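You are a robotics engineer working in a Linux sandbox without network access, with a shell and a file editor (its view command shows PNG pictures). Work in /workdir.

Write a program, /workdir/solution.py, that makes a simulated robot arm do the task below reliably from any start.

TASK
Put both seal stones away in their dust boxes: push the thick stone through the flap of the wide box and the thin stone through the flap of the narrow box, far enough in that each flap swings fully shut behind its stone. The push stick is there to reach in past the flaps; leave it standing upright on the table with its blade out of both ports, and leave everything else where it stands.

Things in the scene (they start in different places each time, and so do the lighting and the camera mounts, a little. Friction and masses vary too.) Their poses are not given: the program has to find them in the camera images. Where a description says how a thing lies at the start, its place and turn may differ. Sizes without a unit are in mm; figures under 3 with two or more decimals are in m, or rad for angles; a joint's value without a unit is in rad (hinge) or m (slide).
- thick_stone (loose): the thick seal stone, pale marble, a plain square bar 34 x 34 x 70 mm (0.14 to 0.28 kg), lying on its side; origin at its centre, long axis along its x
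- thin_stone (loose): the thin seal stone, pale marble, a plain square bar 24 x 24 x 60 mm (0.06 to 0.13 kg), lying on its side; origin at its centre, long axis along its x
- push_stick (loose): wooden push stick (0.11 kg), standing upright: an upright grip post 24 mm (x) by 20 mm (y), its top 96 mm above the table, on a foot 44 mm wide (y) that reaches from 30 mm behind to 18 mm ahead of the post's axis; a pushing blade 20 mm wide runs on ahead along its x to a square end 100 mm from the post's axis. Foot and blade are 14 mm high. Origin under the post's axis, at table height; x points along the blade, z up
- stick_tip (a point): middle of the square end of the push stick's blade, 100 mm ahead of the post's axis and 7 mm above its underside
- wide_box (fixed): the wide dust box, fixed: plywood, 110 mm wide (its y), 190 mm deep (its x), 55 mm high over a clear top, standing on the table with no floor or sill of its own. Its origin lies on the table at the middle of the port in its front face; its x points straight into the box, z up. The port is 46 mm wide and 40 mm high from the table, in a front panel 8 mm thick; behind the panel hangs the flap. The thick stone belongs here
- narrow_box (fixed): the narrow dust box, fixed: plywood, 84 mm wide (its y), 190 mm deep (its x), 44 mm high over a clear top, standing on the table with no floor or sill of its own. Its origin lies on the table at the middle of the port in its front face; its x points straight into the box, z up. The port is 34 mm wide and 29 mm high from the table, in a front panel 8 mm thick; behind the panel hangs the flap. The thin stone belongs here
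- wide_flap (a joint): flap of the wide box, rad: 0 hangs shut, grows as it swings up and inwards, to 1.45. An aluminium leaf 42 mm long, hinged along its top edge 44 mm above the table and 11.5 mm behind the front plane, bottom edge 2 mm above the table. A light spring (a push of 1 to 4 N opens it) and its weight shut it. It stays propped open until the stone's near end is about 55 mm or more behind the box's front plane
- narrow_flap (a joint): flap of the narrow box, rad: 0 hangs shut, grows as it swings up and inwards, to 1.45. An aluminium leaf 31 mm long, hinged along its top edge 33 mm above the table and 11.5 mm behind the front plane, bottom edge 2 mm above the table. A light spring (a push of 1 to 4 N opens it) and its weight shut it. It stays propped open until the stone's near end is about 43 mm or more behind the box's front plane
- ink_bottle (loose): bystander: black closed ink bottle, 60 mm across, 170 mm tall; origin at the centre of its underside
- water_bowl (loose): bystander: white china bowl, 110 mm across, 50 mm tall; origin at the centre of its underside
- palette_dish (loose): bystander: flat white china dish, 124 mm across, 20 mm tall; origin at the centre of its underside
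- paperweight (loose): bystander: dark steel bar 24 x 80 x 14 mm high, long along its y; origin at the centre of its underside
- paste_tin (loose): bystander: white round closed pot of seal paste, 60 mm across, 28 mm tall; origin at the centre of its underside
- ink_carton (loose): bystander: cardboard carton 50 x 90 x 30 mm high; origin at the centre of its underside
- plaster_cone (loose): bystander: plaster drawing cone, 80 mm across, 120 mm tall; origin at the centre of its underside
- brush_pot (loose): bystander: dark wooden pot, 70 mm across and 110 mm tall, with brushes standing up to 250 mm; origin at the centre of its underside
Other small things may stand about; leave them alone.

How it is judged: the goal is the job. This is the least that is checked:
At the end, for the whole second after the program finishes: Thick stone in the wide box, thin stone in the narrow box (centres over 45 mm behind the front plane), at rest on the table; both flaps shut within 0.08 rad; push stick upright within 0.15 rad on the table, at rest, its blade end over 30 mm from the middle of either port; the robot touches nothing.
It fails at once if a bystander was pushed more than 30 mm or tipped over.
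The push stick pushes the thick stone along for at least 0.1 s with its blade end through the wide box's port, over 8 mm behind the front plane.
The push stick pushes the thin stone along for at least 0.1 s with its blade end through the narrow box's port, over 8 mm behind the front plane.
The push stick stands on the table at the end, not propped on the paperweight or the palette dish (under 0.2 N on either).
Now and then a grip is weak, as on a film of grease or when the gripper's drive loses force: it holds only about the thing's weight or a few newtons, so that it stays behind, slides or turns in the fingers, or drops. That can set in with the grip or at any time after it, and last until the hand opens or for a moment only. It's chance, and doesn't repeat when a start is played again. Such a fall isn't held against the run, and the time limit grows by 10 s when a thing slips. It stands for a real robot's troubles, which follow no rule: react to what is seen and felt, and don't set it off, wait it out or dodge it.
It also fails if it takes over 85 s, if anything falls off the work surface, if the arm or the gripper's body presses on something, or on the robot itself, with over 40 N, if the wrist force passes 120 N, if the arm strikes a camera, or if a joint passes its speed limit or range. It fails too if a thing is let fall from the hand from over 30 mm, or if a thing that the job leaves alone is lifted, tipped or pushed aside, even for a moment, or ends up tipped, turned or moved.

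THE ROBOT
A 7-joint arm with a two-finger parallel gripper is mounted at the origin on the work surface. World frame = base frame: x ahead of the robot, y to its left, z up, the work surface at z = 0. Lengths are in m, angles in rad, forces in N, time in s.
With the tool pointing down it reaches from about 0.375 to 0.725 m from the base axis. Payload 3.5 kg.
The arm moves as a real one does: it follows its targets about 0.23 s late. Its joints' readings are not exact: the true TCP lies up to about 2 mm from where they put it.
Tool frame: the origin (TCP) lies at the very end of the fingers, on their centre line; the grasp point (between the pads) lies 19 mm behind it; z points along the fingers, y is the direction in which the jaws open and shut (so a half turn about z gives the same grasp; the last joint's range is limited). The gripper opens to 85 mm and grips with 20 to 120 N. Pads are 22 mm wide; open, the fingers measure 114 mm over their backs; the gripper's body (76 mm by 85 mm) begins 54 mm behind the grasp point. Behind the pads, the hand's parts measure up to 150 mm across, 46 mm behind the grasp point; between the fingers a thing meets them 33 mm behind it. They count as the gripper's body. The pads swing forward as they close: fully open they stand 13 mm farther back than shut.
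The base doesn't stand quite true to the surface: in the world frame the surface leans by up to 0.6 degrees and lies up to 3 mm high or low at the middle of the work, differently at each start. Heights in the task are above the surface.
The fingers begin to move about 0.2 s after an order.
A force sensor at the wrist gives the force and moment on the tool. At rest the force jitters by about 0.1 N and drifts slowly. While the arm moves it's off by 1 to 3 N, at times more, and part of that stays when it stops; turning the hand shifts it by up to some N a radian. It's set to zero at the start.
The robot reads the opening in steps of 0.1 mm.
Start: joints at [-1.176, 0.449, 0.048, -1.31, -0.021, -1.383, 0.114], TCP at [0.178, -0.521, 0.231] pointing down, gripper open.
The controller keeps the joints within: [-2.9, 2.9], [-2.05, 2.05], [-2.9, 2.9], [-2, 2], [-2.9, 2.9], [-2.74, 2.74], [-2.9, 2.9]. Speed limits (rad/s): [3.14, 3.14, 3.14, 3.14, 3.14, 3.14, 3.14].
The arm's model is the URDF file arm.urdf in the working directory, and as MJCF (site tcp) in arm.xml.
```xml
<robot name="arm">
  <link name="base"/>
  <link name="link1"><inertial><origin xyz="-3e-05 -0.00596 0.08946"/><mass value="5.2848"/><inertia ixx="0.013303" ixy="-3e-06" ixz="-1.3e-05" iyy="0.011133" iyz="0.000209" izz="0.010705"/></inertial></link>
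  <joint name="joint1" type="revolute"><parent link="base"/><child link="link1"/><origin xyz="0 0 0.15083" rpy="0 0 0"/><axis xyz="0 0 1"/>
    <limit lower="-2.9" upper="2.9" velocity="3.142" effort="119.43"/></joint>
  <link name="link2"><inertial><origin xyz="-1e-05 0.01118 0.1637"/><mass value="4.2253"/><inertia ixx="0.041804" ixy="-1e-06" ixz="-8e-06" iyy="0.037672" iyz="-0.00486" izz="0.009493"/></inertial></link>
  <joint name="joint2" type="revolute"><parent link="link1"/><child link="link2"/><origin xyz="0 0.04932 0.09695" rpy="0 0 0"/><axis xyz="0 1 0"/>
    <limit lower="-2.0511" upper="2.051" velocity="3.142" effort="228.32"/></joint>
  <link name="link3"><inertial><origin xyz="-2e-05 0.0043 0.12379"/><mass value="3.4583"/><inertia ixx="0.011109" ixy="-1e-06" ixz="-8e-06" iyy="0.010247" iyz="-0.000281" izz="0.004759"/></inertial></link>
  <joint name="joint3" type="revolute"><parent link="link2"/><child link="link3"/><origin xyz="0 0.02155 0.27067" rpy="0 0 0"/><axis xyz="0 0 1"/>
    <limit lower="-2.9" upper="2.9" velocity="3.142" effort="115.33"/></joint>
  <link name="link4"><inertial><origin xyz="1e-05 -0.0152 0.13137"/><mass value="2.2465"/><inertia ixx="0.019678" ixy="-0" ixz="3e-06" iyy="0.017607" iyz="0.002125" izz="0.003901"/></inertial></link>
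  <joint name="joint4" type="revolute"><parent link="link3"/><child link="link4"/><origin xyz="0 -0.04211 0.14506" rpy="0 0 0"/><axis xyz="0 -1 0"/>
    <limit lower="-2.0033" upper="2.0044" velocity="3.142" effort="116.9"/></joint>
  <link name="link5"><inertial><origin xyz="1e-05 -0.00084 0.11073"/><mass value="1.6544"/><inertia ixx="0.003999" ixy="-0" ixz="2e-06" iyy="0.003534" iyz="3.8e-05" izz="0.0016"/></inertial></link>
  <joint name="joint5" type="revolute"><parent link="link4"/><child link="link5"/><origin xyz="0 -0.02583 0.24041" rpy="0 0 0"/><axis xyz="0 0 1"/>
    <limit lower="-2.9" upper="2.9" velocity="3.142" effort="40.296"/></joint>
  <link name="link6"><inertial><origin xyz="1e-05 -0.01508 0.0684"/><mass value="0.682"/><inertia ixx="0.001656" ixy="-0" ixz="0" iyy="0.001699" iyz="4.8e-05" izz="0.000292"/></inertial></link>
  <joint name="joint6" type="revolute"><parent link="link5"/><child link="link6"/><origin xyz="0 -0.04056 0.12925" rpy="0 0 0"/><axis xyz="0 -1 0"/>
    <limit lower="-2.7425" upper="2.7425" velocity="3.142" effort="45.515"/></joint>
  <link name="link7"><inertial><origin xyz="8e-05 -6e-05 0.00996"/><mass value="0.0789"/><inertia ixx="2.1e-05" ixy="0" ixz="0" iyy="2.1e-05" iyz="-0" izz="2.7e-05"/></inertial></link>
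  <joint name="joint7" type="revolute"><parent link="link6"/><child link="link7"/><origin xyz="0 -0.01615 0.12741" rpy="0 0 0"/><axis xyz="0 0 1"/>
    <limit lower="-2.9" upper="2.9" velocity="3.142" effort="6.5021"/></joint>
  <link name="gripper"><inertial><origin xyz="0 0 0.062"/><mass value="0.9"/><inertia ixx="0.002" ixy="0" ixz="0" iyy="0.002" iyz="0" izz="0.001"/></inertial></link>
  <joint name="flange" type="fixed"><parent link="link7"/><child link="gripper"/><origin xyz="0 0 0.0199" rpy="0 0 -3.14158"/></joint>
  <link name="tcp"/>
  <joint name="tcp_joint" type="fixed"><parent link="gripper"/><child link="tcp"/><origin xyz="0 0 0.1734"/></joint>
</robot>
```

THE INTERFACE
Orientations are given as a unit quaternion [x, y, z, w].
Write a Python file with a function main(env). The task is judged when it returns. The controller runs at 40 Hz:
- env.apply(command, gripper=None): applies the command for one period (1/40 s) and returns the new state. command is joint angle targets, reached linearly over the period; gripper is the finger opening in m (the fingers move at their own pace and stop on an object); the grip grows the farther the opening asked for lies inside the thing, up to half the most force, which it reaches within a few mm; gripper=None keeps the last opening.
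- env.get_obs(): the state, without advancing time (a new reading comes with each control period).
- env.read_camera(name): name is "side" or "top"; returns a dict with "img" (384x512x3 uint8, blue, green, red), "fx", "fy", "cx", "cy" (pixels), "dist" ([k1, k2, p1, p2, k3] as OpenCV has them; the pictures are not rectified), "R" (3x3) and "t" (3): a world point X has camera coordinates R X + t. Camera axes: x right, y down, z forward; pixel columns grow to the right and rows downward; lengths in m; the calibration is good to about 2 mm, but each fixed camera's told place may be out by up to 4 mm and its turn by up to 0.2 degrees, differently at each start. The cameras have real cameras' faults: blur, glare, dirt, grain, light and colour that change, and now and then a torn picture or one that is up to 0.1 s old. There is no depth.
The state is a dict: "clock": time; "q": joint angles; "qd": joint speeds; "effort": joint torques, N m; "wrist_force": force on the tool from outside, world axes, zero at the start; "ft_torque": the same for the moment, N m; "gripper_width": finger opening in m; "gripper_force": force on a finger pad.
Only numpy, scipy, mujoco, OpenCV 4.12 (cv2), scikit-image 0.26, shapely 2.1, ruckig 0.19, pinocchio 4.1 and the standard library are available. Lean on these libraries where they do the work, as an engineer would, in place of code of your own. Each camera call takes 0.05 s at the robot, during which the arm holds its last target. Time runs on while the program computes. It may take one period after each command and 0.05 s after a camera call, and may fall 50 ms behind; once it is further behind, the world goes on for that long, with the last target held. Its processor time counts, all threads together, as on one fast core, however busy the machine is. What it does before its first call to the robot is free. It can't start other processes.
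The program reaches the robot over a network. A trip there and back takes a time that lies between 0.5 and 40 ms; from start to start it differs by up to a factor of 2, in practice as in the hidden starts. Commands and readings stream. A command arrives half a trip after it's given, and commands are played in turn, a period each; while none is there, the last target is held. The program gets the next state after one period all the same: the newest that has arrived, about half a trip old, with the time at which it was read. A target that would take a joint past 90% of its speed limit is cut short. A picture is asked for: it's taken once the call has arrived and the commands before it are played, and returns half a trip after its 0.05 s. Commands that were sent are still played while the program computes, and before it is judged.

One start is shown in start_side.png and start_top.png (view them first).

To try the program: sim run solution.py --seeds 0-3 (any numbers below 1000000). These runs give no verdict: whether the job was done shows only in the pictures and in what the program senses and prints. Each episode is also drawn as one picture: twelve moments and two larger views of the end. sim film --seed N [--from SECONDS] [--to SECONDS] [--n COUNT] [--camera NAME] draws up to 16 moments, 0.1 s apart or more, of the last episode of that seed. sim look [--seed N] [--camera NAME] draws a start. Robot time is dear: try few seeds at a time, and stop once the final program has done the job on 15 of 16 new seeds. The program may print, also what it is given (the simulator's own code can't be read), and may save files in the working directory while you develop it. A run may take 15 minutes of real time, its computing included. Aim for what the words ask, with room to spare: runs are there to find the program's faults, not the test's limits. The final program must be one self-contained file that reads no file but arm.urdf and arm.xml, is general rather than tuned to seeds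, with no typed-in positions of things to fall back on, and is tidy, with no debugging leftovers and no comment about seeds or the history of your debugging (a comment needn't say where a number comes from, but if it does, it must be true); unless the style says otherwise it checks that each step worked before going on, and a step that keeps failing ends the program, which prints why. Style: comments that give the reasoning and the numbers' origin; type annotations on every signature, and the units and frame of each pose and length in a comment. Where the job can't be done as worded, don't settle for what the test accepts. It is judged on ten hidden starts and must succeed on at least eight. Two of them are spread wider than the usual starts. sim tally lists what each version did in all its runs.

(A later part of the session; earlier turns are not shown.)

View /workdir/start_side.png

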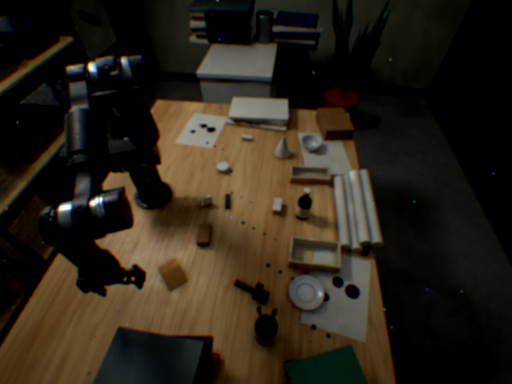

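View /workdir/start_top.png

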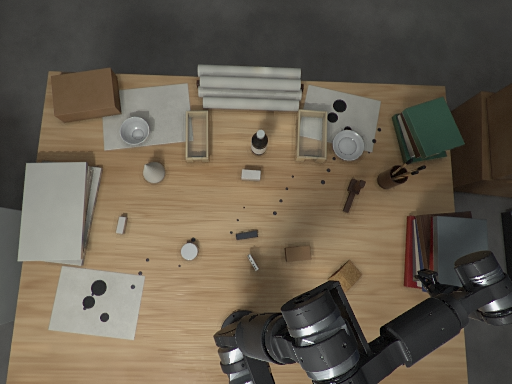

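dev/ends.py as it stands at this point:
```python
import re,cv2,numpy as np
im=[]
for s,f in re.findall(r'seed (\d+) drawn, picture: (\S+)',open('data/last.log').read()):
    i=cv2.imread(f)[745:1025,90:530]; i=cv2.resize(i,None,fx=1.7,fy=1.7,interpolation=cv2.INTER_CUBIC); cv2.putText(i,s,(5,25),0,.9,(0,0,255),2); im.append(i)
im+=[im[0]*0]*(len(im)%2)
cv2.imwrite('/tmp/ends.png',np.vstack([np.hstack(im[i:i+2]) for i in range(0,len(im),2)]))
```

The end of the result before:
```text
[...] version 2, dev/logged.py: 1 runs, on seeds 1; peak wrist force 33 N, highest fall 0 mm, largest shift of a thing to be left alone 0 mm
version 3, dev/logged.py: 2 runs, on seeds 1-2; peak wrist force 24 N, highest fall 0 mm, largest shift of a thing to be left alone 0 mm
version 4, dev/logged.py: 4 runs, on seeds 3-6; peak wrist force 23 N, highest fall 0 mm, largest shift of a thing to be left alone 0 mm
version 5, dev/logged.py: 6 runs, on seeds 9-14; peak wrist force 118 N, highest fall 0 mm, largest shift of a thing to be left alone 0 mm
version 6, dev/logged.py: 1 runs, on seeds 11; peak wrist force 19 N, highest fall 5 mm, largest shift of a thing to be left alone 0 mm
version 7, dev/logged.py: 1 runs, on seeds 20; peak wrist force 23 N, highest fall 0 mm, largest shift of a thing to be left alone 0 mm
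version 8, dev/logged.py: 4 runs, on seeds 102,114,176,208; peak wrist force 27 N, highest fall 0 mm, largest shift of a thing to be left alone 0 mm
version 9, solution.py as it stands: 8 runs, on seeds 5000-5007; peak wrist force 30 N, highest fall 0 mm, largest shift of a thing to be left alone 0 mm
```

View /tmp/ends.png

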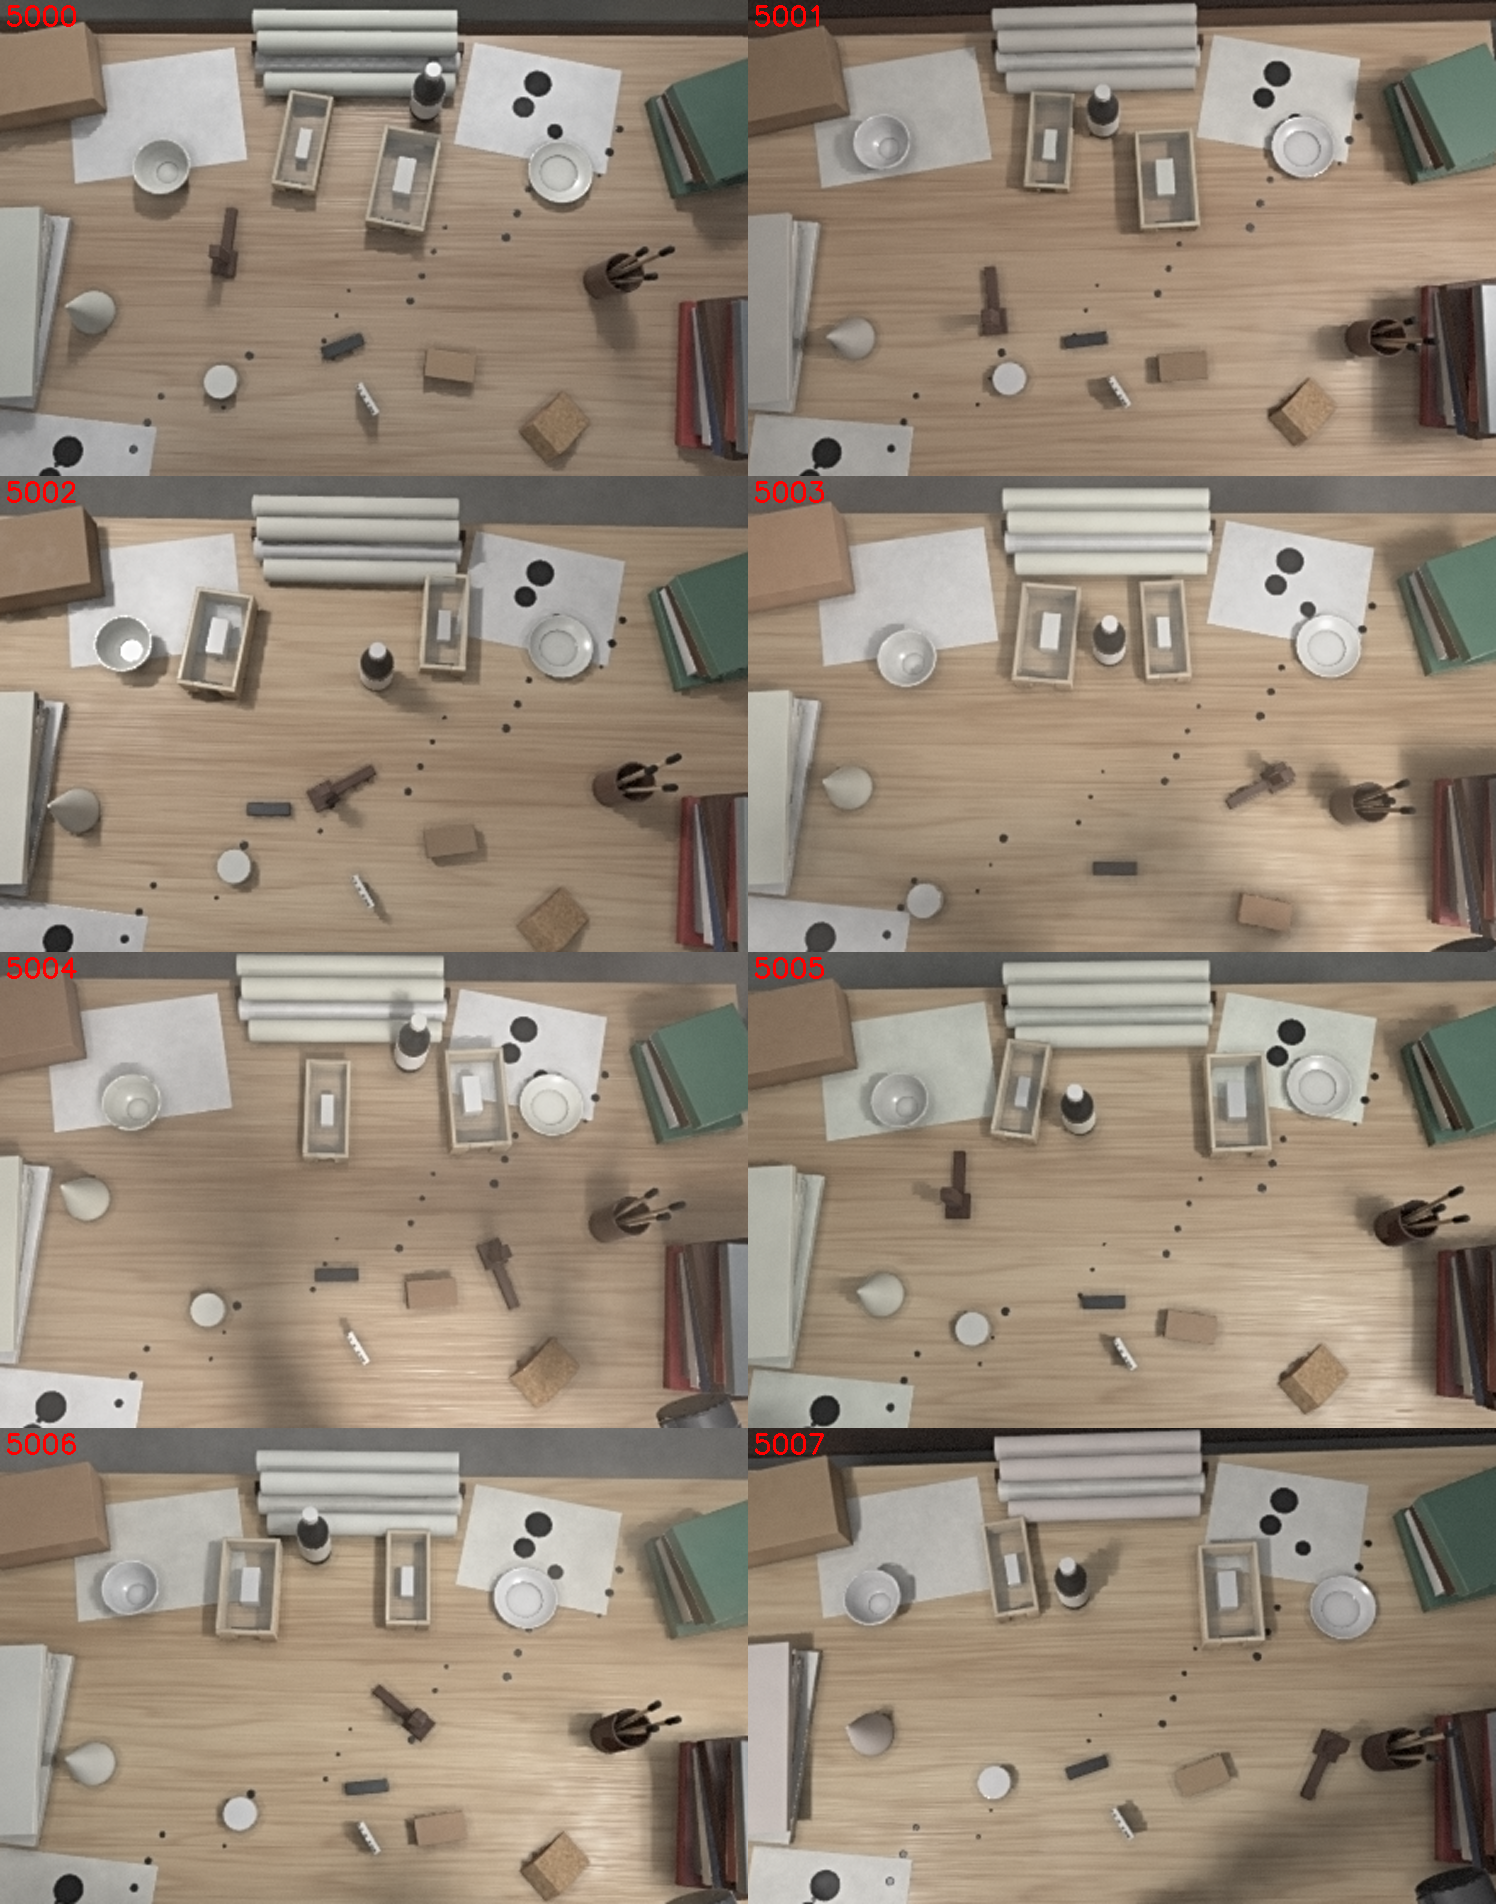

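```bash
cd /workdir; sim run solution.py --seeds 5008-5015 > data/last.log; sed 's/(forces smoothed.*limit)//' data/last.log | grep -v drawn; python dev/ends.py; sim tally | tail -1
```

View /tmp/ends.png

```text
seed 5008: ran (56.28 s, 1.52 s of it while the program computed)
  peaks : {'wrist_N': 24.66, 'joint_speed': 0.51}
  printed:
    Done: both stones are in, both flaps look shut, and the stick stands clear.
seed 5009: ran (59.63 s, 2.45 s of it while the program computed)
  peaks : {'wrist_N': 22.07, 'joint_speed': 0.67}
  printed:
    Done: both stones are in, both flaps look shut, and the stick stands clear.
seed 5010: ran (72.58 s, 1.62 s of it while the program computed)
  peaks : {'wrist_N': 29.53, 'joint_speed': 0.64}
  printed:
    Done: both stones are in, both flaps look shut, and the stick stands clear.
seed 5011: ran (66.08 s, 2.67 s of it while the program computed)
  peaks : {'wrist_N': 17.37, 'joint_speed': 0.63}
  printed:
    Setback while seating the thick stone: the thick stone slipped.
    Done: both stones are in, both flaps look shut, and the stick stands clear.
seed 5012: ran (65.55 s, 2.42 s of it while the program computed)
  peaks : {'wrist_N': 28.5, 'joint_speed': 0.68}
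  printed:
    Done: both stones are in, both flaps look shut, and the stick stands clear.
seed 5013: ran (56.32 s, 1.57 s of it while the program computed)
  peaks : {'wrist_N': 21.88, 'joint_speed': 0.7}
  printed:
    Done: both stones are in, both flaps look shut, and the stick stands clear.
seed 5014: ran (58.3 s, 1.55 s of it while the program computed)
  peaks : {'wrist_N': 19.41, 'joint_speed': 0.74}
  printed:
    Done: both stones are in, both flaps look shut, and the stick stands clear.
seed 5015: ran (54.6 s, 1.41 s of it while the program computed)
  peaks : {'wrist_N': 23.06, 'joint_speed': 0.7}
  printed:
    Done: both stones are in, both flaps look shut, and the stick stands clear.
8 run
version 9, solution.py as it stands: 16 runs, on seeds 5000-5015; peak wrist force 30 N, highest fall 0 mm, largest shift of a thing to be left alone 0 mm
```

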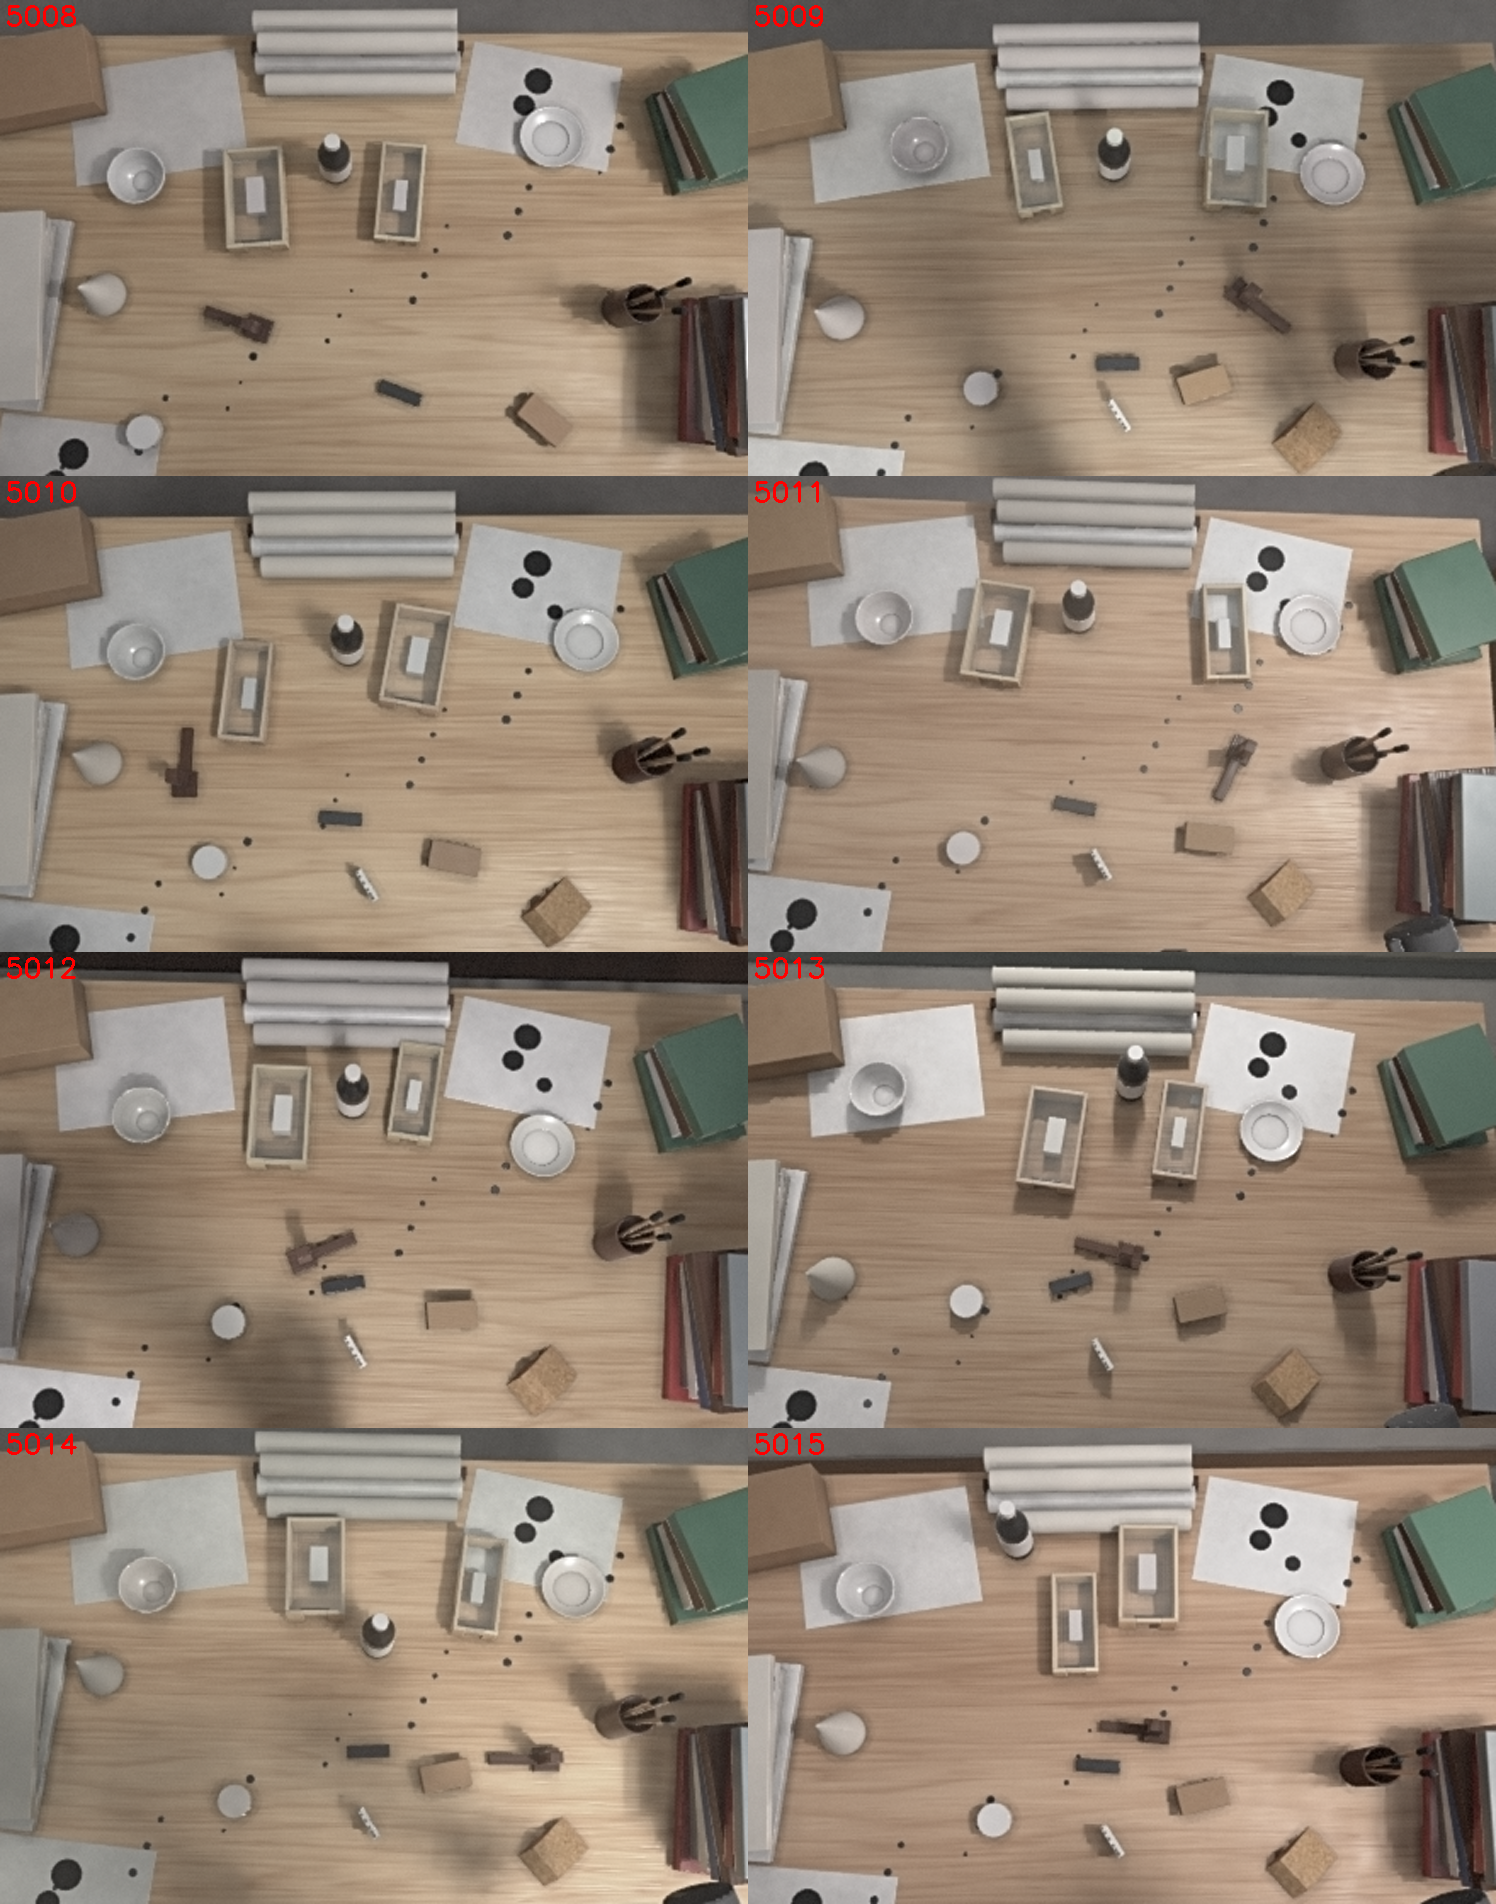

